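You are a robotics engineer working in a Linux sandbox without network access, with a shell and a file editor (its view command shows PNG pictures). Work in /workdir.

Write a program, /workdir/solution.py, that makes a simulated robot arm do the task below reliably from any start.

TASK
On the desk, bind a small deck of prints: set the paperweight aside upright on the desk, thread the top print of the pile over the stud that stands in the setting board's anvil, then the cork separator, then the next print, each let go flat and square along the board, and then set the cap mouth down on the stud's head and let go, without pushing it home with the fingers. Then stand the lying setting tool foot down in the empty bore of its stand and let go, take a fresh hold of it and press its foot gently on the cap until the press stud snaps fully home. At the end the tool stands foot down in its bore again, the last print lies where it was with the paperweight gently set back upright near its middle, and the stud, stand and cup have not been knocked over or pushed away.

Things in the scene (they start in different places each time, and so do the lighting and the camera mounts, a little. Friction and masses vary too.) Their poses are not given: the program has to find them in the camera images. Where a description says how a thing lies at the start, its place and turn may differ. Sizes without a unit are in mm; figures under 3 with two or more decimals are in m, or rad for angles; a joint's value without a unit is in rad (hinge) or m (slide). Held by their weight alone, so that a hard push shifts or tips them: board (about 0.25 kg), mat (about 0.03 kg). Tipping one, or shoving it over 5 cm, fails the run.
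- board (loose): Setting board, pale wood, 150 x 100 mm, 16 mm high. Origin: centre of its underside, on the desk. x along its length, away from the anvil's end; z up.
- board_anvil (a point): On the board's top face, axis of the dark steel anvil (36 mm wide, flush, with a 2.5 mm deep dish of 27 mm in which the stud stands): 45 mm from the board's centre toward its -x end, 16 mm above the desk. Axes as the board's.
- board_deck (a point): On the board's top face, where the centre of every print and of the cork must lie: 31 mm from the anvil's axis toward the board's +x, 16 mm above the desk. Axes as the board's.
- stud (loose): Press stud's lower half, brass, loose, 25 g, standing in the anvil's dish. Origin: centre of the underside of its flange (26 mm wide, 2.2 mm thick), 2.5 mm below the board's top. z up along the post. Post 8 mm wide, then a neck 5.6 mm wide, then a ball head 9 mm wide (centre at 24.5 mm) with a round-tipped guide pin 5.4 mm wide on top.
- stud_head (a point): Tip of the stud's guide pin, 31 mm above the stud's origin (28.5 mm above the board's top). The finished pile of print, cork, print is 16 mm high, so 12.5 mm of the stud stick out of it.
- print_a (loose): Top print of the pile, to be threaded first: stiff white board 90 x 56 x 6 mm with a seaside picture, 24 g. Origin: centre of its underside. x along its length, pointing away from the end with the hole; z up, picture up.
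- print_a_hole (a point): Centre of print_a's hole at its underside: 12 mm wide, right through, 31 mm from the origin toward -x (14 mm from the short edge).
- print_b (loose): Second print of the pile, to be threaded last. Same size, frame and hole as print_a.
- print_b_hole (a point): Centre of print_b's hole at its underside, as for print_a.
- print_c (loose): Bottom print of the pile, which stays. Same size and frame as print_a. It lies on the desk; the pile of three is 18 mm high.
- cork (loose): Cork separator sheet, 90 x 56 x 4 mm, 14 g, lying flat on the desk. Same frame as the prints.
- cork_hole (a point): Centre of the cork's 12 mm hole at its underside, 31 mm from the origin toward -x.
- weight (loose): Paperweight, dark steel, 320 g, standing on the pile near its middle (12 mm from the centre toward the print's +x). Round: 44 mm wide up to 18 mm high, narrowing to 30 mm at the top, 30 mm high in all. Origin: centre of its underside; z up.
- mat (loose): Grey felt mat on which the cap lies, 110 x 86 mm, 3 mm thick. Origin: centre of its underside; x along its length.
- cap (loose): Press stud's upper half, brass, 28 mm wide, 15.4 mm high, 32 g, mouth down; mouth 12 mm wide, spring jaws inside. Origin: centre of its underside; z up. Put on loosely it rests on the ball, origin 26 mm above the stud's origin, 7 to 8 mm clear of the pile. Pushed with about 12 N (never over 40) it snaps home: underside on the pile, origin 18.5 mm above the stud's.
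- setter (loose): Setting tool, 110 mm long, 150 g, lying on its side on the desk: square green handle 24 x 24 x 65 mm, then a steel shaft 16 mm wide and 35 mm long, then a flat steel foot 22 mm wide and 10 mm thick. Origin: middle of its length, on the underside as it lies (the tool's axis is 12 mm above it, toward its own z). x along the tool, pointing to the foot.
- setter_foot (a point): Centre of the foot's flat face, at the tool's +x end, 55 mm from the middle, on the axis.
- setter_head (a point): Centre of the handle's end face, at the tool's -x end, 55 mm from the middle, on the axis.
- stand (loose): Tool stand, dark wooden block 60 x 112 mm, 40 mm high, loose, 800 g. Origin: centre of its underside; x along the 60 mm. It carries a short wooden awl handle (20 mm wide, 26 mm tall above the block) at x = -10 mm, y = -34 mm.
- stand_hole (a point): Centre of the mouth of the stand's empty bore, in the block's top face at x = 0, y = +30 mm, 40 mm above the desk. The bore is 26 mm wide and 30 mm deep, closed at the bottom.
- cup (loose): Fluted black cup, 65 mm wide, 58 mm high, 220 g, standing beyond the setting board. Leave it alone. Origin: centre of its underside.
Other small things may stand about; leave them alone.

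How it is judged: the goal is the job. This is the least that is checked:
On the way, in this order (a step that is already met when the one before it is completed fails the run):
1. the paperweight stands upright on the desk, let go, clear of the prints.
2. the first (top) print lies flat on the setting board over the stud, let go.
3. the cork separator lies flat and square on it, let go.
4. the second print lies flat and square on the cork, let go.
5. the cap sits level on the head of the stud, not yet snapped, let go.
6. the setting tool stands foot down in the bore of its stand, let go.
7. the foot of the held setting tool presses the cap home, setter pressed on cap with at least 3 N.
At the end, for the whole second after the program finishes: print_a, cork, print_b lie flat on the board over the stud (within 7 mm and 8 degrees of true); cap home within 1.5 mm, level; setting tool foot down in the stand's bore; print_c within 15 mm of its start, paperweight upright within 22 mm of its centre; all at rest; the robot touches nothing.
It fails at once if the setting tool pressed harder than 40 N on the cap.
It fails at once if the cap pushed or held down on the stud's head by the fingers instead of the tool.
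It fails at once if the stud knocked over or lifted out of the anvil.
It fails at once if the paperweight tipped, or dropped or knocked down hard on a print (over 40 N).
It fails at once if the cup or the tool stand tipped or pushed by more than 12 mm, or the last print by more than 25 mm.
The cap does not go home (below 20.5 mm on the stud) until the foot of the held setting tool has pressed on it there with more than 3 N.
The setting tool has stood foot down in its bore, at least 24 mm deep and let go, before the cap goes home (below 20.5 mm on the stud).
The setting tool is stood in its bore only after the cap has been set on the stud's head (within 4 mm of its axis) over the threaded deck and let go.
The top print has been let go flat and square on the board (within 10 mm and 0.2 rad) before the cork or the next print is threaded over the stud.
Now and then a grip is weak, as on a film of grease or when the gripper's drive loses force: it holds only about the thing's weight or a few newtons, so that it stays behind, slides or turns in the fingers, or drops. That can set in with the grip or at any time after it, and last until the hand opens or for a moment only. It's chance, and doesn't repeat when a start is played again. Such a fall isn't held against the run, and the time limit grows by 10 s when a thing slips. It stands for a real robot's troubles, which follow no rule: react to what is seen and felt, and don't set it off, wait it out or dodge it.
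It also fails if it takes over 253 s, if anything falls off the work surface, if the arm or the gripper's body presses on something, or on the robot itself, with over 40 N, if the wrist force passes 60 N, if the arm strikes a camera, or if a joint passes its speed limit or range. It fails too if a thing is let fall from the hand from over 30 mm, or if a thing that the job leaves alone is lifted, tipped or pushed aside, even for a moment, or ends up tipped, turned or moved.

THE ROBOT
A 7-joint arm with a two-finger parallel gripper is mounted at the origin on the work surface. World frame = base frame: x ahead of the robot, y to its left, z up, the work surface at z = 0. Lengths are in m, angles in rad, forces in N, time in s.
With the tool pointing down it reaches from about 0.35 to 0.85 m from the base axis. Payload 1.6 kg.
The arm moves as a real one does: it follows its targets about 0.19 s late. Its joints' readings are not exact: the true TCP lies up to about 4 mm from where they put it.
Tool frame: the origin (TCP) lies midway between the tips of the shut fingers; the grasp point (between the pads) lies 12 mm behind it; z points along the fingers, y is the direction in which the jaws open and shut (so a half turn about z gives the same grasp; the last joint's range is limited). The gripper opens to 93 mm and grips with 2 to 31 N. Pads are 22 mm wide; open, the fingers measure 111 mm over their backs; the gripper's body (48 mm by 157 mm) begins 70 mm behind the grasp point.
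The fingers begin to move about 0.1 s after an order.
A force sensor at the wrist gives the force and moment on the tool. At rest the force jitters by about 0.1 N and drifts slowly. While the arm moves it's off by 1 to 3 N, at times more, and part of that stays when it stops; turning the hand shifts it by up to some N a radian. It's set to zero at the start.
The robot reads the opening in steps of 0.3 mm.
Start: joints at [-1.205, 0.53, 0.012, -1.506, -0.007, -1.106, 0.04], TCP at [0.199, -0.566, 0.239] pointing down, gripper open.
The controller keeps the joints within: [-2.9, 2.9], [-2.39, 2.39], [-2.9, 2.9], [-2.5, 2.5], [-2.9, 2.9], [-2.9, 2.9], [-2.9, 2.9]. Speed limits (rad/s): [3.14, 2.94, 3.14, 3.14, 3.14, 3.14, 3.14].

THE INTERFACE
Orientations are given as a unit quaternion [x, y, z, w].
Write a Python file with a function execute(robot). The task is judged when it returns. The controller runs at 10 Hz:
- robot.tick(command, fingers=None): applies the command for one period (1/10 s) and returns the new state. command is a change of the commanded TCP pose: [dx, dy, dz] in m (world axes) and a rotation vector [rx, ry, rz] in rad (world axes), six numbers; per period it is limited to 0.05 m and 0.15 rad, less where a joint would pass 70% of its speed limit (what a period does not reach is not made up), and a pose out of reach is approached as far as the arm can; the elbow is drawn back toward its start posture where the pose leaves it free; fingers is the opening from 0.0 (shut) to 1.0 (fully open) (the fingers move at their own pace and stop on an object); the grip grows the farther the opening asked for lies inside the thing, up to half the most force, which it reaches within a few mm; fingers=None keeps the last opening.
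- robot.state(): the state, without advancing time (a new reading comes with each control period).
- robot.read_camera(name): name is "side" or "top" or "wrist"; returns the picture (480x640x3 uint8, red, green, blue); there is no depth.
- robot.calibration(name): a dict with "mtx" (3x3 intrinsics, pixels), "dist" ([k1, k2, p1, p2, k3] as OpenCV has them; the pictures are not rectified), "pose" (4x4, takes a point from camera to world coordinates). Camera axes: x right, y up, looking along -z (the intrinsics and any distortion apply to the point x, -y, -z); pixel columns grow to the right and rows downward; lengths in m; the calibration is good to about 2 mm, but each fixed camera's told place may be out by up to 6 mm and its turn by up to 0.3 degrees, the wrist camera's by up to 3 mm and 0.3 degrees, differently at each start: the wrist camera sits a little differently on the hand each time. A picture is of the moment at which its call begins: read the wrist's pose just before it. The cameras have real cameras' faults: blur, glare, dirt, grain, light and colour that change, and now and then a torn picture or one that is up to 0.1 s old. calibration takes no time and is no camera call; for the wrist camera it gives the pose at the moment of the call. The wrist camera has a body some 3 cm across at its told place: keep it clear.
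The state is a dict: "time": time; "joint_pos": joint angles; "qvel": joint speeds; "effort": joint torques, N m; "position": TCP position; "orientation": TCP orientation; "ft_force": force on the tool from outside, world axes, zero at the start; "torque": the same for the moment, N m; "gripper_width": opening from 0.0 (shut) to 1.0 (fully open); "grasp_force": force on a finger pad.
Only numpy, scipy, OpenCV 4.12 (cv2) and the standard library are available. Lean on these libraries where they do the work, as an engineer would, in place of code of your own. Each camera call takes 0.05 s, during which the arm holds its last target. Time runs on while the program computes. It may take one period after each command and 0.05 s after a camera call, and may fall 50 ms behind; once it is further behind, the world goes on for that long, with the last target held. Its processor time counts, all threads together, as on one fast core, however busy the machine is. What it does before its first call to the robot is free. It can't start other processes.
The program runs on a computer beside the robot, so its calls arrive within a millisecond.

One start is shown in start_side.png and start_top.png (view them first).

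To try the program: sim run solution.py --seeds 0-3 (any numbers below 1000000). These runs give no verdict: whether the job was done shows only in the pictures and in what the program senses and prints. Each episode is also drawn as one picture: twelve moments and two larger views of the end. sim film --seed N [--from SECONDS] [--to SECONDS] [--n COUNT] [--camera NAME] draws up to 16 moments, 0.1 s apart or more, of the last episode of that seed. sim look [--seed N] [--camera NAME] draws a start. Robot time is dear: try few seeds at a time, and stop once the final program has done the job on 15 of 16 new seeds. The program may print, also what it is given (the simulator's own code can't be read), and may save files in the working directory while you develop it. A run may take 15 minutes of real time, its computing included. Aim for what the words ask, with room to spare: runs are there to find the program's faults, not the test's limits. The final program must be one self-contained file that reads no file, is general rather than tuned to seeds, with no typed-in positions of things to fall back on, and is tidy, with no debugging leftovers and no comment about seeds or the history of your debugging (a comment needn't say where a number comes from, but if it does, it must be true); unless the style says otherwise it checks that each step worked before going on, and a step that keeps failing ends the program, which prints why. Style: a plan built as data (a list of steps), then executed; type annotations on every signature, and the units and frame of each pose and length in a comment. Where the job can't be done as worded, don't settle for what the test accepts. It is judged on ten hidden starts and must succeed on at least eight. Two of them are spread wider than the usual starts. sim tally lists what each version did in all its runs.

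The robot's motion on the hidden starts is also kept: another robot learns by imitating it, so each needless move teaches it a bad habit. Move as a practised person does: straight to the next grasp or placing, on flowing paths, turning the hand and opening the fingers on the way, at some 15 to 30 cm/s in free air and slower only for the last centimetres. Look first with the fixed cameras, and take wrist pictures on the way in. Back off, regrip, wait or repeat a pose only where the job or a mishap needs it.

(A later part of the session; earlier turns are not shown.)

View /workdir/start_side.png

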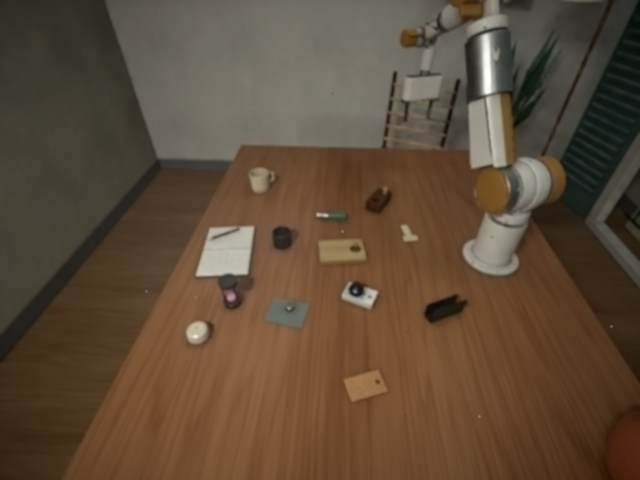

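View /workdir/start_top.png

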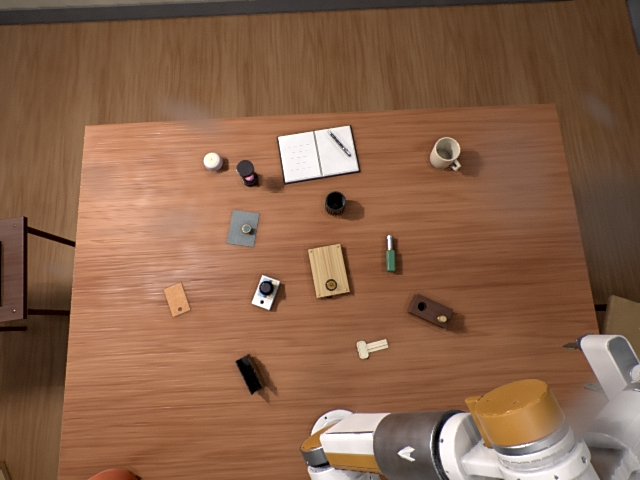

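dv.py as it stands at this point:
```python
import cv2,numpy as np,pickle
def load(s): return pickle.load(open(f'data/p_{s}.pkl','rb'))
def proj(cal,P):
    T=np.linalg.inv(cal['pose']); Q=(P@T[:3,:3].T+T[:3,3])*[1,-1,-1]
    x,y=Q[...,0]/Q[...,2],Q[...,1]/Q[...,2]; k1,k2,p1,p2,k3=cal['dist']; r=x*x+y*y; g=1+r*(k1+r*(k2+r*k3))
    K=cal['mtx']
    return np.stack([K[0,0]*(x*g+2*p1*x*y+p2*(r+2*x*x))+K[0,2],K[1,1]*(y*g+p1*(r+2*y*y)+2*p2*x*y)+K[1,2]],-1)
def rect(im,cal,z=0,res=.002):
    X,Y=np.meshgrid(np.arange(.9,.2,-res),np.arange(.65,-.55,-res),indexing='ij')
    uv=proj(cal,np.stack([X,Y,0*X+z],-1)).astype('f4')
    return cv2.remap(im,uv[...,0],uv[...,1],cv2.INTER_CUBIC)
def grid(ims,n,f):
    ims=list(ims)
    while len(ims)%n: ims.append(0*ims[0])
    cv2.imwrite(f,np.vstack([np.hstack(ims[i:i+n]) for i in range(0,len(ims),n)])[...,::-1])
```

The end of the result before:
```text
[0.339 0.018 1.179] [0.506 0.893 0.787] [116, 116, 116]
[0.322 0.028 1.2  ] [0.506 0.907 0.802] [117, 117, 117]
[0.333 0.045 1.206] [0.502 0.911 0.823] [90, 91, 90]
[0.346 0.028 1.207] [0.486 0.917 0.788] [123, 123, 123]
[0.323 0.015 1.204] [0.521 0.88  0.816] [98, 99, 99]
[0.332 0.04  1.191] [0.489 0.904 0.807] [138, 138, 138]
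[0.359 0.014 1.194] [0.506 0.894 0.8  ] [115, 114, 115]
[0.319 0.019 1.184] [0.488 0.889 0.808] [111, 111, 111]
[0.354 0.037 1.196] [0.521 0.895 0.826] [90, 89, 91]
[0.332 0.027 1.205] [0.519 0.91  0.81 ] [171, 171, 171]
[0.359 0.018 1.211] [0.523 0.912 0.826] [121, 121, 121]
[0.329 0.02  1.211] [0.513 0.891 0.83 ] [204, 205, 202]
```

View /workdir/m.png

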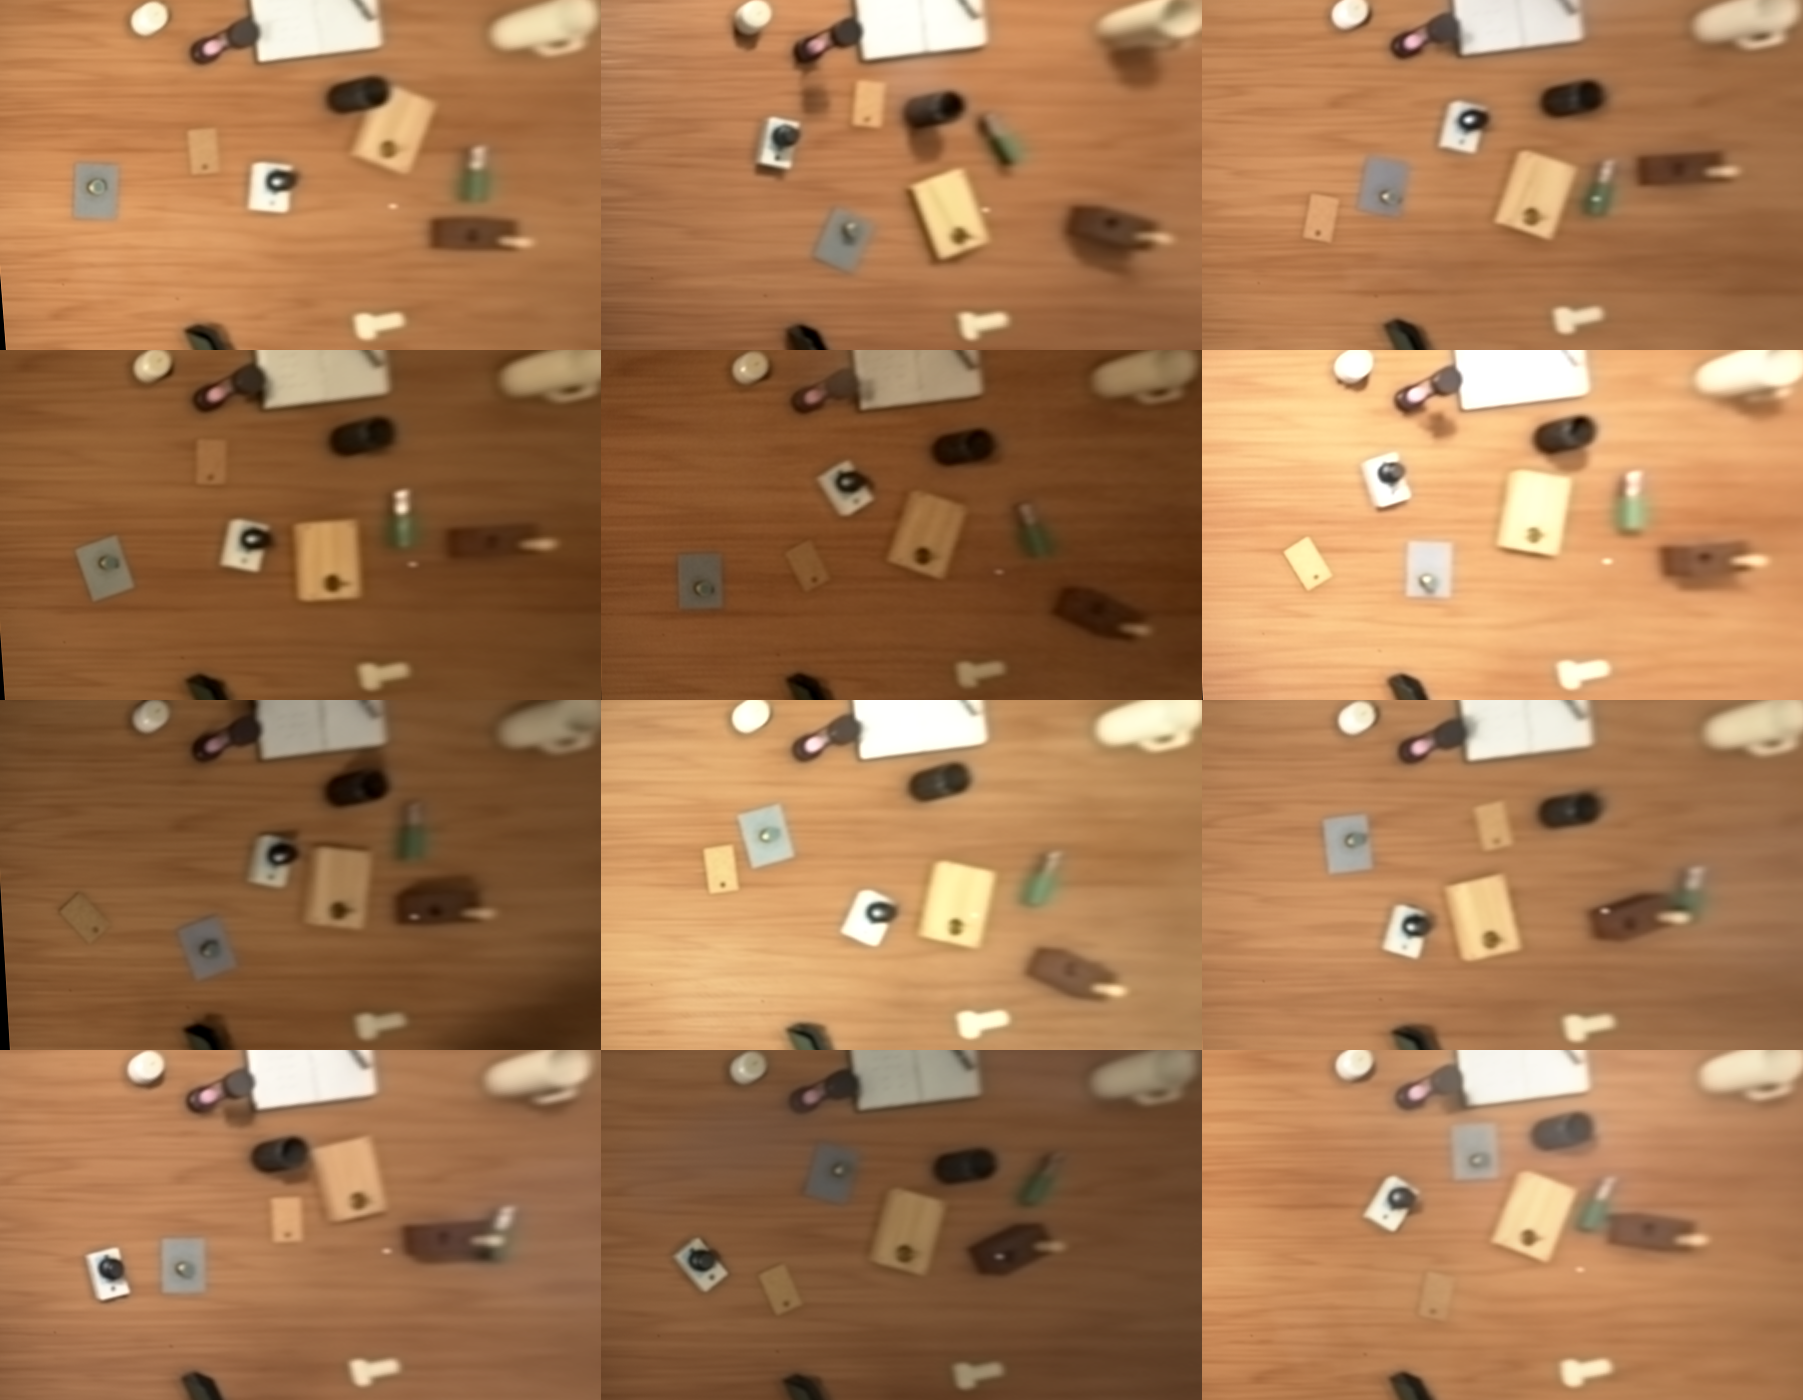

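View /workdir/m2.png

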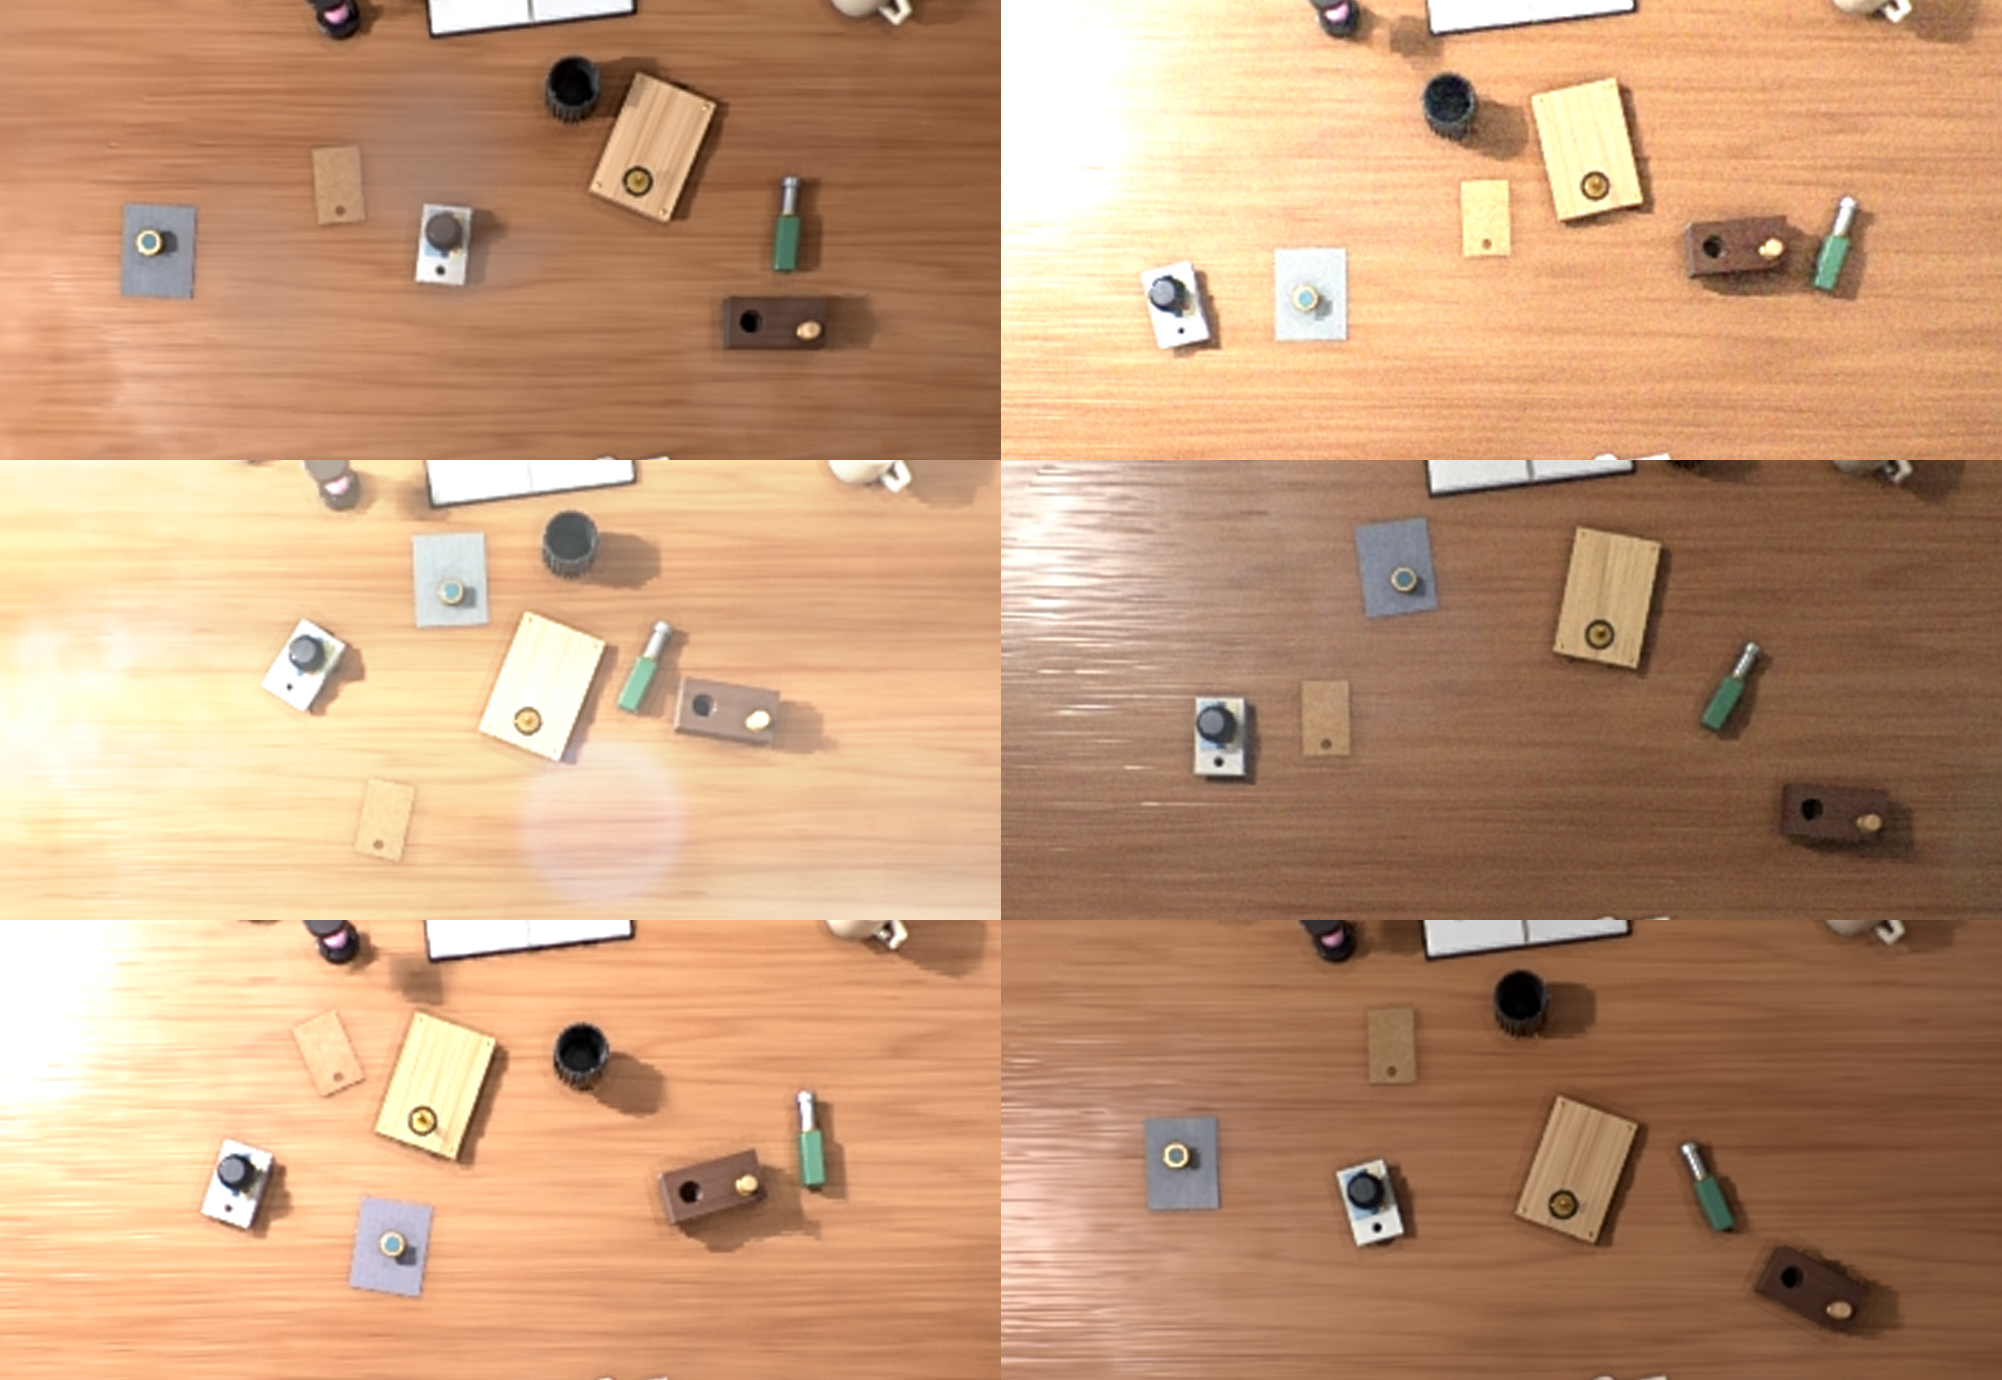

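```bash
cd /workdir; cat > sv.py <<'E'
from dv import *
import time
cv2.setNumThreads(1)
CELL=.003
GX,GY=np.meshgrid(np.arange(.2,.93,CELL),np.arange(-.62,.66,CELL),indexing='ij')
def plan(im,cal,z):
    uv=proj(cal,np.stack([GX,GY,0*GX+z],-1)).astype('f4')
    return cv2.remap(im,uv[...,0],uv[...,1],cv2.INTER_LINEAR,borderMode=cv2.BORDER_REPLICATE)
def field(img,floor):
    gx=cv2.Sobel(img,cv2.CV_32F,1,0,scale=1/8);gy=cv2.Sobel(img,cv2.CV_32F,0,1,scale=1/8)
    a,b,c=[(v.sum(2) if v.ndim==3 else v) for v in (gx*gx,gy*gy,gx*gy)]
    if floor is None: floor=3*np.median(a+b)
    return np.dstack([a-b,2*c])/(a+b+floor)[...,None]
def feats(im,cal,z):
    p=plan(im,cal,z)
    bg=cv2.resize(cv2.medianBlur(cv2.resize(p,None,fx=.25,fy=.25,interpolation=cv2.INTER_AREA).astype('u1'),21),p.shape[1::-1]).astype('f4')
    rel=np.log((p+8)/(bg+8))
    return rel
# parts: (x,y,lx,ly or 0 for disc, value)
TH={'board':(.016,(1/3,1/3,1/3),.2,[(0,0,.15,.1,1),(-.045,0,.036,0,-1)]),
'stand':(.04,(-.2,-.5,-.3),.35,[(0,0,.06,.112,.7),(0,.03,.026,0,1.4),(-.01,-.038,.02,0,-.3)]),
'setter':(.018,(-1,.8,.2),.35,[(-.0225,0,.065,.024,1),(.0325,0,.045,.018,.4)]),
'pile':(.018,(0,.4,.6),.3,[(0,0,.09,.056,1),(.012,0,.044,0,-1),(-.031,0,.012,0,-1)]),
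'mat':(.003,(-1,0,1),.3,[(0,0,.11,.086,1)]),
'cup':(.058,(-1/3,-1/3,-1/3),.7,[(0,0,.065,0,1)]),
'cork':(.004,(-.3,1,-.4),.08,[(0,0,.09,.056,1),(-.031,0,.012,0,-.5)]),
}
def paint(parts,yaw):
    n=int(max(np.hypot(p[2],p[3])/2+np.hypot(p[0],p[1]) for p in parts)/CELL)+3
    a=(np.arange(-n,n+1)*CELL); X,Y=np.meshgrid(a,a,indexing='ij')
    u,v=X*np.cos(yaw)+Y*np.sin(yaw),-X*np.sin(yaw)+Y*np.cos(yaw)
    t=np.zeros(X.shape)
    for x,y,lx,ly,val in parts:
        d=np.maximum(abs(u-x)-lx/2,abs(v-y)-ly/2) if ly else np.hypot(u-x,v-y)-lx/2
        w=np.clip(.5-d/CELL,0,1); t+=w*(val-t)
    t=t.astype('f4'); e=field(t,.01); e/=np.hypot(e[...,0],e[...,1]).sum()
    near=cv2.dilate((t!=0).astype('u1'),np.ones((7,7)))>0
    c=(t-t[near].mean())*near; c/=abs(c).sum()/2
    return np.dstack([e,c*.5]).astype('f4')
def survey(d,cam='top'):
    im=np.mean(d[cam],0).astype('f4'); out={}
    taken=np.zeros(GX.shape,bool)
    for name,(z,w,sc,parts) in TH.items():
        rel=feats(im,d[cam+'_cal'],z)
        F=np.dstack([field(rel,None),np.tanh(rel@np.float32(w)/sc)]).astype('f4')
        best=np.full(GX.shape,-9.,'f4');by=np.zeros(GX.shape)
        for yaw in np.radians(np.arange(-90,90,7.5)) if name!='cup' else [0]:
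            T=paint(parts,yaw);n=len(T)//2
            s=cv2.filter2D(F[...,0],-1,T[...,0])+cv2.filter2D(F[...,1],-1,T[...,1])+cv2.filter2D(F[...,2],-1,T[...,2])
            by[s>best]=yaw;best=np.maximum(best,s)
        best[taken]=-9
        i=np.unravel_index(best.argmax(),best.shape)
        far=np.hypot(GX-GX[i],GY-GY[i])>.05
        j=np.unravel_index((best*far).argmax(),best.shape)
        out[name]=(GX[i],GY[i],by[i],best[i],best[j])
        taken|=~far
    return out
if __name__=='__main__':
  for s in range(24):
    d=load(s);t=time.time();o=survey(d);t=time.time()-t;o2=survey(d,'side')
    print(s,'%.2f'%t,' | '.join('%s %.2f %.2f %3.0f %.2f/%.2f'%(k[:3],v[0],v[1],np.degrees(v[2]),v[3],v[4]) for k,v in o.items()))
    print('      ',' | '.join('%s %.2f %.2f %3.0f %.2f/%.2f'%(k[:3],v[0],v[1],np.degrees(v[2]),v[3],v[4]) for k,v in o2.items()))
E
python3 sv.py
```

```text
0 10.00 boa 0.65 -0.13 -22 1.68/0.67 | sta 0.44 -0.27   0 1.07/0.60 | set 0.55 -0.29  -7 1.13/0.81 | pil 0.53 0.12  -7 1.39/0.74 | mat 0.53 0.46   0 1.13/0.85 | cup 0.71 -0.03   0 0.85/0.70 | cor 0.61 0.24   7 1.07/0.84
       boa 0.64 -0.12 -22 1.26/0.59 | sta 0.70 -0.02   7 0.95/0.92 | set 0.55 -0.25   0 0.70/0.68 | pil 0.53 0.12  -7 0.98/0.82 | mat 0.52 0.46   0 0.98/0.61 | cup 0.81 0.22   0 0.89/0.73 | cor 0.60 0.25   7 1.04/0.80
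1 9.95 boa 0.47 -0.02  22 1.51/0.65 | sta 0.45 -0.33 -15 0.87/0.70 | set 0.62 -0.12  30 1.03/0.84 | pil 0.61 0.32  -7 1.31/0.63 | mat 0.42 0.18 -22 1.17/0.72 | cup 0.67 0.03   0 0.97/0.93 | cor 0.69 0.13  -7 1.09/0.80
       boa 0.47 -0.03  22 1.41/0.65 | sta 0.67 0.03  22 0.82/0.73 | set 0.61 -0.11  30 0.75/0.69 | pil 0.61 0.30 -15 1.15/0.74 | mat 0.42 0.17 -22 0.79/0.67 | cup 0.81 0.21   0 0.90/0.77 | cor 0.69 0.12  -7 1.10/0.80
2 10.21 boa 0.51 -0.02 -22 1.42/0.69 | sta 0.56 -0.29   7 0.86/0.61 | set 0.52 -0.14 -15 1.12/0.78 | pil 0.64 0.13 -15 1.59/0.91 | mat 0.53 0.28  -7 1.02/0.76 | cup 0.69 -0.06   0 0.86/0.80 | cor 0.46 0.41  -7 1.03/0.88
       boa 0.51 0.00 -15 1.18/0.55 | sta 0.56 -0.27   0 0.90/0.83 | set 0.56 -0.38 -90 0.70/0.67 | pil 0.64 0.14 -22 0.98/0.77 | mat 0.53 0.29  -7 0.84/0.62 | cup 0.69 -0.04   0 0.94/0.85 | cor 0.46 0.42  -7 1.01/0.84
3 10.13 boa 0.48 0.00   0 1.47/0.67 | sta 0.52 -0.30   7 0.84/0.64 | set 0.56 -0.13   0 1.16/0.80 | pil 0.51 0.17 -15 1.57/0.71 | mat 0.46 0.44  22 1.10/0.80 | cup 0.72 -0.03   0 0.79/0.73 | cor 0.68 0.23   0 1.08/0.90
       boa 0.48 0.01   0 1.19/0.67 | sta 0.72 -0.02  15 0.84/0.79 | set 0.51 -0.42 -90 0.81/0.76 | pil 0.51 0.17 -15 0.99/0.81 | mat 0.46 0.44  22 1.12/0.66 | cup 0.80 0.20   0 0.92/0.78 | cor 0.68 0.23   0 0.93/0.85
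4 10.01 boa 0.52 0.00 -22 1.50/0.67 | sta 0.37 -0.32 -22 0.72/0.58 | set 0.53 -0.20  22 1.16/0.80 | pil 0.62 0.17  30 1.56/0.78 | mat 0.44 0.45   0 1.12/0.85 | cup 0.69 -0.05   0 0.88/0.73 | cor 0.46 0.24  30 1.02/0.88
       boa 0.53 0.01 -15 1.29/0.57 | sta 0.70 -0.03   7 0.87/0.73 | set 0.35 -0.37  82 0.93/0.69 | pil 0.62 0.17  30 1.05/0.88 | mat 0.44 0.45   0 1.07/0.67 | cup 0.69 0.02   0 0.86/0.64 | cor 0.47 0.24  30 0.91/0.78
5 10.33 boa 0.57 -0.00  -7 1.57/0.69 | sta 0.48 -0.33   7 0.77/0.64 | set 0.59 -0.19   0 1.10/0.73 | pil 0.64 0.29  15 1.23/0.75 | mat 0.46 0.20   0 1.19/0.76 | cup 0.72 -0.04   0 0.87/0.80 | cor 0.47 0.44  30 1.31/0.84
       boa 0.58 -0.00  -7 1.16/0.70 | sta 0.72 -0.03  15 0.84/0.74 | set 0.60 -0.19   0 0.75/0.71 | pil 0.64 0.29  15 1.06/0.73 | mat 0.46 0.20   0 1.04/0.63 | cup 0.81 0.22   0 0.83/0.80 | cor 0.47 0.44  30 1.27/0.75
6 11.82 boa 0.52 -0.02  -7 1.57/0.65 | sta 0.49 -0.20   7 0.85/0.58 | set 0.63 -0.16   0 1.13/0.79 | pil 0.58 0.12 -15 1.52/0.74 | mat 0.40 0.23  22 1.08/0.87 | cup 0.71 -0.03   0 0.91/0.73 | cor 0.83 -0.06 -82 0.86/0.84
       boa 0.52 -0.01  -7 1.35/0.56 | sta 0.71 -0.02  15 0.82/0.76 | set 0.64 -0.13   0 0.72/0.69 | pil 0.58 0.12 -22 0.96/0.85 | mat 0.40 0.24  22 0.88/0.64 | cup 0.82 0.21   0 0.79/0.75 | cor 0.86 0.36 -45 0.85/0.78
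7 10.30 boa 0.49 -0.05 -15 1.58/0.67 | sta 0.35 -0.26 -22 0.79/0.66 | set 0.54 -0.22 -22 1.20/0.78 | pil 0.46 0.12 -22 1.54/0.77 | mat 0.63 0.32  15 1.27/0.82 | cup 0.72 0.00   0 0.83/0.71 | cor 0.56 0.41   7 1.36/0.84
       boa 0.49 -0.05 -15 1.14/0.62 | sta 0.73 0.02  15 0.91/0.68 | set 0.33 -0.31  82 0.73/0.68 | pil 0.46 0.12 -30 0.90/0.74 | mat 0.63 0.32  15 1.16/0.75 | cup 0.82 0.22   0 0.91/0.88 | cor 0.56 0.41   7 1.30/0.85
8 10.44 boa 0.47 0.11  15 1.48/0.66 | sta 0.47 -0.17  22 0.85/0.64 | set 0.51 -0.30  -7 1.17/0.78 | pil 0.44 0.26 -15 1.54/0.87 | mat 0.62 0.36   7 1.25/0.83 | cup 0.67 -0.04   0 0.87/0.78 | cor 0.65 0.08  15 1.21/0.85
       boa 0.47 0.10  15 1.25/0.59 | sta 0.67 -0.04  15 0.88/0.68 | set 0.87 0.14  15 0.68/0.68 | pil 0.44 0.25 -22 1.01/0.77 | mat 0.61 0.36   7 1.07/0.75 | cup 0.81 0.21   0 0.88/0.79 | cor 0.65 0.07  15 1.07/0.81
9 10.10 boa 0.64 -0.05  15 1.45/0.66 | sta 0.53 -0.23   7 0.83/0.56 | set 0.53 -0.34 -15 1.07/0.74 | pil 0.46 0.44  15 1.11/0.85 | mat 0.48 0.28   0 1.17/0.72 | cup 0.69 0.11   0 0.94/0.70 | cor 0.57 0.07   0 1.24/0.73
       boa 0.64 -0.03  15 1.33/0.70 | sta 0.68 0.13   7 0.79/0.76 | set 0.43 0.41 -82 0.74/0.68 | pil 0.46 0.45 -90 0.85/0.75 | mat 0.47 0.29   0 1.07/0.61 | cup 0.81 0.23   0 0.81/0.73 | cor 0.56 0.08   0 1.11/0.79
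10 10.04 boa 0.54 0.04 -15 1.52/0.68 | sta 0.50 -0.15  30 0.92/0.59 | set 0.64 -0.22 -30 1.13/0.82 | pil 0.48 0.45  38 1.27/0.79 | mat 0.66 0.18 -15 1.21/0.79 | cup 0.66 -0.05   0 0.93/0.73 | cor 0.43 0.29  22 1.17/0.82
       boa 0.54 0.05 -15 1.36/0.61 | sta 0.66 -0.03   7 0.88/0.68 | set 0.64 -0.21 -30 0.66/0.65 | pil 0.47 0.46  38 1.23/0.77 | mat 0.66 0.19 -15 0.83/0.62 | cup 0.81 0.22   0 0.87/0.83 | cor 0.42 0.30  22 1.08/0.74
11 10.61 boa 0.55 0.00 -22 1.43/0.63 | sta 0.52 -0.21  -7 0.84/0.56 | set 0.58 -0.12 -22 1.09/0.68 | pil 0.58 0.28 -30 1.25/0.69 | mat 0.68 0.11   0 1.32/0.71 | cup 0.71 -0.03   0 0.84/0.57 | cor 0.40 0.19 -15 0.77/0.77
       boa 0.57 -0.00 -22 1.19/0.57 | sta 0.73 -0.02  15 0.81/0.72 | set 0.52 -0.32 -90 0.71/0.68 | pil 0.59 0.28 -38 1.05/0.73 | mat 0.70 0.11   0 0.99/0.72 | cup 0.79 0.28   0 0.72/0.70 | cor 0.87 0.36 -60 0.86/0.74
12 10.00 boa 0.56 0.03 -15 1.67/0.67 | sta 0.37 -0.32 -22 0.81/0.59 | set 0.55 -0.18  38 1.11/0.77 | pil 0.57 0.15 -15 1.50/0.70 | mat 0.62 0.33 -22 1.13/0.79 | cup 0.73 -0.04   0 0.89/0.88 | cor 0.41 0.24   7 1.39/0.83
       boa 0.56 0.03 -15 1.25/0.69 | sta 0.74 -0.03  15 0.79/0.69 | set 0.54 -0.16  38 0.76/0.71 | pil 0.57 0.15 -22 1.02/0.78 | mat 0.62 0.33 -22 0.99/0.65 | cup 0.82 0.22   0 0.89/0.79 | cor 0.41 0.23   7 1.26/0.80
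13 10.66 boa 0.66 -0.07  -7 1.46/0.66 | sta 0.40 -0.34  -7 0.68/0.64 | set 0.55 -0.22 -30 1.08/0.73 | pil 0.49 0.38   0 1.22/0.70 | mat 0.70 0.18   7 1.13/0.77 | cup 0.85 -0.17   0 0.80/0.67 | cor 0.52 0.26   0 1.03/0.87
       boa 0.65 -0.08  -7 1.30/0.65 | sta 0.84 -0.16  15 0.83/0.73 | set 0.87 0.15  15 0.74/0.73 | pil 0.49 0.38  -7 1.29/0.79 | mat 0.69 0.17   7 0.95/0.64 | cup 0.82 -0.09   0 0.74/0.73 | cor 0.51 0.26   0 1.03/0.83
14 12.39 boa 0.64 -0.09  15 1.55/0.67 | sta 0.36 -0.34   7 0.76/0.66 | set 0.58 -0.27 -15 1.11/0.75 | pil 0.37 0.33  22 1.45/0.78 | mat 0.53 0.10  22 1.12/0.77 | cup 0.69 0.08   0 0.98/0.80 | cor 0.52 0.42  15 1.23/0.86
       boa 0.64 -0.09  15 1.30/0.65 | sta 0.70 0.09  15 0.81/0.68 | set 0.35 0.29 -75 0.72/0.68 | pil 0.38 0.33 -90 0.82/0.73 | mat 0.54 0.10  22 0.86/0.62 | cup 0.81 0.21   0 0.81/0.67 | cor 0.53 0.41  15 1.22/0.83
15 11.54 boa 0.65 0.02 -22 1.54/0.67 | sta 0.41 -0.29 -22 0.89/0.61 | set 0.57 -0.20   0 1.13/0.76 | pil 0.68 0.15  22 1.41/0.63 | mat 0.40 0.31  15 1.13/0.80 | cup 0.72 -0.18   0 0.90/0.82 | cor 0.59 0.28 -38 0.91/0.88
       boa 0.65 0.02 -22 1.48/0.61 | sta 0.41 -0.29 -22 0.82/0.68 | set 0.39 -0.35  82 0.77/0.70 | pil 0.68 0.15  15 1.15/0.74 | mat 0.40 0.31  15 1.01/0.67 | cup 0.81 0.22   0 0.92/0.73 | cor 0.59 0.29 -30 0.93/0.85
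16 12.00 boa 0.49 0.03  -7 1.46/0.66 | sta 0.43 -0.26  -7 0.89/0.58 | set 0.55 -0.24  30 1.07/0.76 | pil 0.55 0.43   0 1.38/0.72 | mat 0.35 0.29   7 1.20/0.74 | cup 0.70 -0.06   0 0.89/0.81 | cor 0.83 -0.06 -82 0.86/0.78
       boa 0.50 0.03  -7 1.37/0.64 | sta 0.44 -0.26  -7 0.82/0.80 | set 0.55 -0.22  30 0.73/0.72 | pil 0.55 0.43   0 1.32/0.88 | mat 0.36 0.29   7 1.02/0.63 | cup 0.72 -0.06   0 0.94/0.80 | cor 0.84 -0.08 -82 0.78/0.71
17 10.23 boa 0.55 -0.02  -7 1.60/0.69 | sta 0.69 -0.07  15 0.68/0.67 | set 0.60 -0.21  22 1.12/0.79 | pil 0.43 0.32  -7 1.50/0.83 | mat 0.46 0.43  -7 1.22/0.79 | cup 0.82 -0.36   0 0.67/0.65 | cor 0.58 0.10   0 1.25/0.83
       boa 0.55 -0.03  -7 1.32/0.63 | sta 0.69 -0.04   7 0.82/0.64 | set 0.60 -0.19  30 0.65/0.64 | pil 0.43 0.30 -15 1.17/0.85 | mat 0.46 0.42  -7 1.06/0.68 | cup 0.82 0.21   0 0.90/0.71 | cor 0.58 0.09   0 1.17/0.78
18 10.12 boa 0.63 0.12 -22 1.32/0.67 | sta 0.51 -0.20  15 0.93/0.72 | set 0.56 -0.32   7 1.12/0.71 | pil 0.51 0.36 -15 1.20/0.73 | mat 0.44 0.18  -7 1.20/0.83 | cup 0.65 -0.04   0 0.98/0.74 | cor 0.67 0.26  22 0.82/0.77
       boa 0.63 0.14 -22 1.15/0.61 | sta 0.65 -0.02   7 0.79/0.62 | set 0.49 0.41  75 0.66/0.65 | pil 0.51 0.36 -22 1.02/0.63 | mat 0.44 0.19  -7 0.90/0.63 | cup 0.81 0.22   0 0.83/0.79 | cor 0.67 0.26  22 0.78/0.72
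19 9.87 boa 0.53 -0.04 -22 1.56/0.69 | sta 0.39 -0.31 -22 0.79/0.70 | set 0.51 -0.19  22 1.12/0.81 | pil 0.49 0.21  15 1.58/0.83 | mat 0.54 0.43   0 1.06/0.78 | cup 0.72 0.03   0 0.92/0.76 | cor 0.68 0.18   0 0.98/0.86
       boa 0.53 -0.04 -22 1.35/0.61 | sta 0.72 0.03  15 0.90/0.83 | set 0.36 -0.38  82 0.70/0.68 | pil 0.49 0.20   7 1.13/0.72 | mat 0.54 0.43   0 1.08/0.65 | cup 0.71 0.08   0 0.87/0.77 | cor 0.68 0.18   0 0.89/0.80
20 10.98 boa 0.54 -0.06   0 1.53/0.68 | sta 0.44 -0.25   7 0.89/0.65 | set 0.52 -0.35   7 1.13/0.76 | pil 0.55 0.13   0 1.56/0.73 | mat 0.37 0.23   0 1.18/0.76 | cup 0.68 -0.03   0 0.86/0.70 | cor 0.51 0.50 -15 1.03/0.87
       boa 0.55 -0.06   0 1.22/0.58 | sta 0.69 -0.02  15 0.87/0.85 | set 0.28 -0.13 -82 0.70/0.64 | pil 0.56 0.13  -7 1.02/0.84 | mat 0.38 0.23  -7 0.85/0.60 | cup 0.81 0.21   0 0.96/0.76 | cor 0.52 0.50 -15 1.10/0.81
21 11.72 boa 0.52 0.05 -22 1.39/0.70 | sta 0.50 -0.35  -7 0.97/0.64 | set 0.60 -0.21  -7 1.15/0.72 | pil 0.54 0.29 -30 1.46/0.76 | mat 0.70 0.08   0 1.24/0.78 | cup 0.70 -0.08   0 0.95/0.67 | cor 0.51 0.50  22 0.86/0.84
       boa 0.51 0.05 -15 1.34/0.58 | sta 0.69 -0.06   7 0.91/0.78 | set 0.59 -0.19  -7 0.74/0.66 | pil 0.53 0.29 -30 1.22/0.78 | mat 0.69 0.08   0 0.80/0.62 | cup 0.80 0.22   0 0.93/0.80 | cor 0.50 0.49  22 0.89/0.77
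22 11.11 boa 0.59 -0.07   7 1.55/0.70 | sta 0.42 -0.32   7 0.74/0.67 | set 0.56 -0.21  22 1.15/0.76 | pil 0.55 0.31   7 1.41/0.76 | mat 0.65 0.12 -15 1.24/0.86 | cup 0.72 -0.05   0 0.88/0.73 | cor 0.49 0.43   0 1.17/0.85
       boa 0.59 -0.07   7 1.26/0.62 | sta 0.85 0.21 -82 0.81/0.80 | set 0.42 -0.43 -90 0.70/0.67 | pil 0.55 0.31   0 1.15/0.70 | mat 0.65 0.12 -15 0.76/0.62 | cup 0.73 -0.04   0 0.93/0.82 | cor 0.49 0.43   0 1.13/0.86
23 12.80 boa 0.51 0.11 -15 1.48/0.66 | sta 0.45 -0.27  -7 0.74/0.65 | set 0.57 -0.33  -7 1.16/0.80 | pil 0.50 0.34  15 1.36/0.71 | mat 0.60 0.25   7 1.22/0.86 | cup 0.73 -0.03   0 0.91/0.67 | cor 0.34 0.34  -7 1.20/0.84
       boa 0.51 0.12 -15 1.40/0.56 | sta 0.72 -0.02  15 0.93/0.90 | set 0.27 -0.13 -82 0.67/0.67 | pil 0.49 0.34   7 1.26/0.85 | mat 0.60 0.26   7 1.05/0.57 | cup 0.81 0.21   0 0.90/0.77 | cor 0.34 0.34  -7 1.13/0.81
```

```bash
cd /workdir; cat > sv2.py <<'E'
from sv import *
import sv
from scipy import fft
# features: light, blue(-red), green
def chan(rel):
    r,g,b=np.moveaxis(rel,2,0); return (r+g+b)/3,b-r,g-(2*r+b)/3
C={'board':lambda L,B,G:np.tanh(L/.2),
'setter':lambda L,B,G:np.tanh(G/.25),
'pile':lambda L,B,G:np.tanh((L+.3*B)/.3),
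'mat':lambda L,B,G:np.tanh(B/.25)*(abs(L)<.9),
'cup':lambda L,B,G:np.tanh(-L/.8)*np.tanh((B+.1)/.3).clip(0),
'stand':lambda L,B,G:np.tanh(-L/.35),
'cork':lambda L,B,G:.5*np.tanh(G/.04)+.5*np.tanh(L/.15)-2*np.clip(B-.25,0,.5)}
SH=(256,432)
def scores(im,cal,name):
    z,_,_,parts=TH[name]
    rel=feats(im,cal,z); e=field(rel,None)
    F=fft.rfft2(np.float32([e[...,0],e[...,1],C[name](*chan(rel))]),SH)
    out=[]
    for yaw in YAWS if name!='cup' else [0]:
        T=np.moveaxis(paint(parts,yaw),2,0)[:,::-1,::-1];n=T.shape[1]//2
        P=F*fft.rfft2(T,SH)
        s=fft.irfft2(np.array([P[0]+P[1],2*P[2]]),SH)[:,n:n+GX.shape[0],n:n+GX.shape[1]]
        out.append(s)
    return np.array(out)
YAWS=np.radians(np.arange(-90,90,7.5))
if __name__=='__main__':
  for s in range(24):
    d=load(s);t=time.time();taken=np.zeros(GX.shape,bool);o={}
    for name in C:
        S=scores(np.mean(d['top'],0).astype('f4'),d['top_cal'],name)
        if name=='cork':
            S2=scores(np.mean(d['side'],0).astype('f4'),d['side_cal'],name)
            S2=np.array([[cv2.dilate(a,np.ones((5,5))) for a in b] for b in S2])
            S=(S+S2)/2
        P=S[:,0].clip(0)*(S[:,1]+.3).clip(0); best=P.max(0)*~taken
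        i=np.unravel_index(best.argmax(),best.shape);k=P[:,i[0],i[1]].argmax()
        far=np.hypot(GX-GX[i],GY-GY[i])>.055;taken|=~far
        j=np.unravel_index((best*far).argmax(),best.shape)
        o[name]=(GX[i],GY[i],YAWS[k],S[k,0][i],S[k,1][i],best[j]/best[i])
    t=time.time()-t
    print(s,'%.1f'%t,'|'.join('%s %.2f %.2f %3.0f %.2f %.2f r%.2f'%(k[:2],v[0],v[1],np.degrees(v[2]),*v[3:]) for k,v in o.items()))
E
python3 sv2.py
```

```text
Traceback (most recent call last):
  File "/workdir/sv2.py", line 36, in <module>
    P=S[:,0].clip(0)*(S[:,1]+.3).clip(0); best=P.max(0)*~taken
                                               ~~~~~~~~^~~~~~~
ValueError: operands could not be broadcast together with shapes (223,399) (244,427)
```

```bash
cd /workdir; sed -i 's/SH=(256,432)/SH=(288,480)/' sv2.py; python3 sv2.py
```

```text
0 1.3 bo 0.65 -0.13 -22 0.88 1.60 r0.18|se 0.55 -0.29  -7 0.73 0.77 r0.47|pi 0.53 0.12  -7 0.76 1.25 r0.33|ma 0.53 0.46   0 0.73 0.82 r0.63|cu 0.71 -0.03 -90 0.63 0.70 r0.53|st 0.44 -0.27   0 0.75 0.63 r0.40|co 0.61 0.24   7 0.72 0.80 r0.44
1 0.8 bo 0.47 -0.02  22 0.79 1.42 r0.22|se 0.62 -0.12  30 0.64 0.77 r0.58|pi 0.61 0.32  -7 0.71 1.21 r0.23|ma 0.42 0.18 -22 0.72 0.90 r0.45|cu 0.67 0.03 -90 0.70 0.53 r0.84|st 0.45 -0.33 -15 0.65 0.43 r0.57|co 0.69 0.13  -7 0.73 0.73 r0.34
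2 0.7 bo 0.51 -0.02 -22 0.70 1.44 r0.25|se 0.52 -0.14 -15 0.66 0.78 r0.42|pi 0.64 0.13 -15 0.79 1.60 r0.36|ma 0.53 0.28  -7 0.63 0.76 r0.63|cu 0.69 -0.06 -90 0.61 0.80 r0.62|st 0.56 -0.29   7 0.64 0.45 r0.50|co 0.46 0.41  -7 0.69 0.78 r0.32
3 0.9 bo 0.48 0.00   0 0.75 1.45 r0.23|se 0.56 -0.13   0 0.76 0.76 r0.40|pi 0.51 0.17 -15 0.80 1.55 r0.25|ma 0.46 0.44  22 0.73 0.77 r0.61|cu 0.85 -0.39 -90 0.48 0.43 r0.89|st 0.52 -0.30   7 0.66 0.35 r0.72|co 0.68 0.23   0 0.75 0.60 r0.45
4 0.7 bo 0.52 0.00 -22 0.73 1.54 r0.21|se 0.53 -0.20  22 0.73 0.76 r0.40|pi 0.62 0.17  30 0.81 1.51 r0.29|ma 0.44 0.45   0 0.75 0.74 r0.66|cu 0.69 -0.05 -90 0.64 0.38 r0.84|st 0.37 -0.32 -22 0.56 0.31 r0.72|co 0.46 0.24  30 0.65 0.79 r0.38
5 0.8 bo 0.57 -0.00  -7 0.78 1.57 r0.22|se 0.59 -0.19   0 0.74 0.78 r0.37|pi 0.64 0.29  15 0.65 1.15 r0.40|ma 0.46 0.20   0 0.80 0.79 r0.49|cu 0.72 -0.04 -90 0.61 0.65 r0.68|st 0.48 -0.33   7 0.60 0.33 r0.59|co 0.47 0.44  30 0.79 0.97 r0.34
6 0.8 bo 0.52 -0.02  -7 0.78 1.58 r0.19|se 0.63 -0.16   0 0.71 0.79 r0.41|pi 0.58 0.12 -15 0.75 1.53 r0.26|ma 0.40 0.23  22 0.67 0.82 r0.70|cu 0.71 -0.03 -90 0.66 0.73 r0.53|st 0.49 -0.20   7 0.62 0.45 r0.48|co 0.46 0.48  45 0.51 0.57 r0.59
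7 0.8 bo 0.49 -0.05 -15 0.79 1.58 r0.19|se 0.54 -0.22 -22 0.74 0.80 r0.42|pi 0.46 0.12 -22 0.76 1.55 r0.30|ma 0.63 0.32  15 0.84 0.89 r0.48|cu 0.72 0.00 -90 0.62 0.69 r0.51|st 0.35 -0.26 -22 0.59 0.40 r0.61|co 0.56 0.41   7 0.83 1.11 r0.22
8 0.7 bo 0.47 0.11  15 0.75 1.47 r0.23|se 0.51 -0.30  -7 0.72 0.76 r0.45|pi 0.44 0.26 -15 0.79 1.51 r0.35|ma 0.62 0.36   7 0.83 0.83 r0.51|cu 0.67 -0.04 -90 0.62 0.76 r0.60|st 0.47 -0.17  22 0.63 0.44 r0.49|co 0.65 0.08  15 0.76 0.84 r0.29
9 0.9 bo 0.64 -0.05  15 0.72 1.46 r0.25|se 0.53 -0.34 -15 0.71 0.70 r0.40|pi 0.46 0.44  15 0.60 1.02 r0.61|ma 0.48 0.28   0 0.77 0.82 r0.45|cu 0.69 0.11 -90 0.67 0.68 r0.49|st 0.53 -0.23   7 0.62 0.43 r0.54|co 0.57 0.07   0 0.68 0.86 r0.37
10 0.8 bo 0.54 0.04 -15 0.77 1.50 r0.21|se 0.64 -0.22 -30 0.70 0.80 r0.49|pi 0.48 0.45  38 0.69 1.16 r0.44|ma 0.66 0.18 -15 0.77 0.89 r0.49|cu 0.66 -0.05 -90 0.69 0.74 r0.49|st 0.50 -0.15  30 0.68 0.47 r0.42|co 0.43 0.29  22 0.76 0.77 r0.38
11 0.8 bo 0.55 0.00 -22 0.84 1.18 r0.24|se 0.58 -0.12 -22 0.73 0.69 r0.28|pi 0.58 0.28 -30 0.72 1.06 r0.36|ma 0.68 0.11   0 0.84 1.02 r0.35|cu 0.71 -0.03 -90 0.63 0.45 r0.45|st 0.52 -0.21  -7 0.69 0.30 r0.49|co 0.40 0.19 -15 0.51 0.44 r0.66
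12 0.8 bo 0.56 0.03 -15 0.87 1.61 r0.18|se 0.55 -0.18  38 0.69 0.78 r0.45|pi 0.57 0.15 -15 0.77 1.45 r0.26|ma 0.62 0.33 -22 0.72 0.81 r0.55|cu 0.73 -0.04 -90 0.65 0.70 r0.73|st 0.37 -0.32 -22 0.66 0.30 r0.57|co 0.41 0.24   7 0.86 0.92 r0.24
13 0.8 bo 0.66 -0.07  -7 0.72 1.48 r0.23|se 0.55 -0.22 -30 0.68 0.78 r0.43|pi 0.49 0.38   0 0.67 1.10 r0.37|ma 0.70 0.18   7 0.71 0.86 r0.53|cu 0.85 -0.17 -90 0.54 0.66 r0.58|st 0.41 -0.34  -7 0.51 0.28 r0.87|co 0.52 0.26   0 0.71 0.69 r0.41
14 0.8 bo 0.64 -0.09  15 0.79 1.51 r0.20|se 0.58 -0.27 -15 0.71 0.74 r0.43|pi 0.37 0.33  22 0.76 1.37 r0.33|ma 0.53 0.10  22 0.69 0.87 r0.55|cu 0.69 0.08 -90 0.71 0.71 r0.54|st 0.36 -0.34   7 0.59 0.34 r0.63|co 0.52 0.42  15 0.80 0.89 r0.34
15 0.8 bo 0.65 0.02 -22 0.80 1.47 r0.20|se 0.57 -0.20   0 0.73 0.77 r0.41|pi 0.68 0.15  22 0.74 1.34 r0.25|ma 0.40 0.31  15 0.70 0.88 r0.54|cu 0.71 -0.18 -90 0.63 0.68 r0.65|st 0.41 -0.29 -22 0.66 0.46 r0.47|co 0.59 0.28 -30 0.61 0.69 r0.48
16 0.8 bo 0.49 0.03  -7 0.78 1.38 r0.22|se 0.55 -0.24  30 0.66 0.81 r0.43|pi 0.55 0.43   0 0.70 1.35 r0.30|ma 0.35 0.29   7 0.76 0.91 r0.43|cu 0.70 -0.06 -90 0.62 0.60 r0.74|st 0.43 -0.26  -7 0.65 0.48 r0.41|co 0.67 0.26  45 0.42 0.56 r0.60
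17 0.8 bo 0.55 -0.02  -7 0.83 1.53 r0.22|se 0.60 -0.21  22 0.73 0.72 r0.48|pi 0.43 0.32  -7 0.77 1.47 r0.34|ma 0.46 0.43  -7 0.78 0.92 r0.49|cu 0.68 -0.04 -90 0.69 0.70 r0.43|st 0.46 -0.22  -7 0.54 0.25 r0.77|co 0.58 0.10   0 0.79 0.79 r0.36
18 0.7 bo 0.63 0.12 -22 0.72 1.19 r0.29|se 0.56 -0.32   7 0.73 0.73 r0.37|pi 0.51 0.36 -15 0.63 1.13 r0.43|ma 0.44 0.18  -7 0.79 0.84 r0.55|cu 0.65 -0.04 -90 0.68 0.78 r0.49|st 0.51 -0.20  15 0.70 0.46 r0.50|co 0.67 0.26  22 0.57 0.61 r0.65
19 0.8 bo 0.53 -0.04 -22 0.77 1.58 r0.21|se 0.51 -0.19  22 0.68 0.80 r0.46|pi 0.49 0.21  15 0.83 1.50 r0.30|ma 0.54 0.43   0 0.68 0.80 r0.59|cu 0.72 0.03 -90 0.65 0.74 r0.55|st 0.39 -0.31 -22 0.59 0.41 r0.62|co 0.68 0.18   0 0.63 0.68 r0.46
20 0.7 bo 0.54 -0.06   0 0.81 1.44 r0.22|se 0.52 -0.35   7 0.75 0.79 r0.41|pi 0.55 0.13   0 0.81 1.50 r0.27|ma 0.37 0.23   0 0.75 0.88 r0.48|cu 0.68 -0.03 -90 0.62 0.76 r0.44|st 0.44 -0.25   7 0.66 0.47 r0.50|co 0.51 0.50 -15 0.71 0.76 r0.34
21 0.7 bo 0.52 0.05 -22 0.69 1.40 r0.26|se 0.60 -0.21  -7 0.72 0.78 r0.39|pi 0.54 0.29 -30 0.74 1.45 r0.31|ma 0.70 0.08   0 0.81 0.86 r0.46|cu 0.70 -0.08 -90 0.71 0.80 r0.39|st 0.50 -0.35  -7 0.70 0.55 r0.50|co 0.51 0.50  22 0.54 0.64 r0.53
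22 1.1 bo 0.59 -0.07   7 0.85 1.39 r0.22|se 0.56 -0.21  15 0.73 0.80 r0.43|pi 0.55 0.31   7 0.73 1.35 r0.34|ma 0.65 0.12 -15 0.77 0.96 r0.54|cu 0.72 -0.05 -90 0.66 0.69 r0.47|st 0.42 -0.32   7 0.61 0.28 r0.93|co 0.49 0.43   0 0.78 0.80 r0.30
23 0.8 bo 0.51 0.11 -15 0.74 1.47 r0.22|se 0.57 -0.33  -7 0.73 0.77 r0.43|pi 0.50 0.34  15 0.72 1.28 r0.29|ma 0.60 0.25   7 0.79 0.88 r0.56|cu 0.85 -0.39 -90 0.49 0.33 r0.95|st 0.45 -0.27  -7 0.54 0.39 r0.85|co 0.34 0.34  -7 0.76 0.87 r0.32
```

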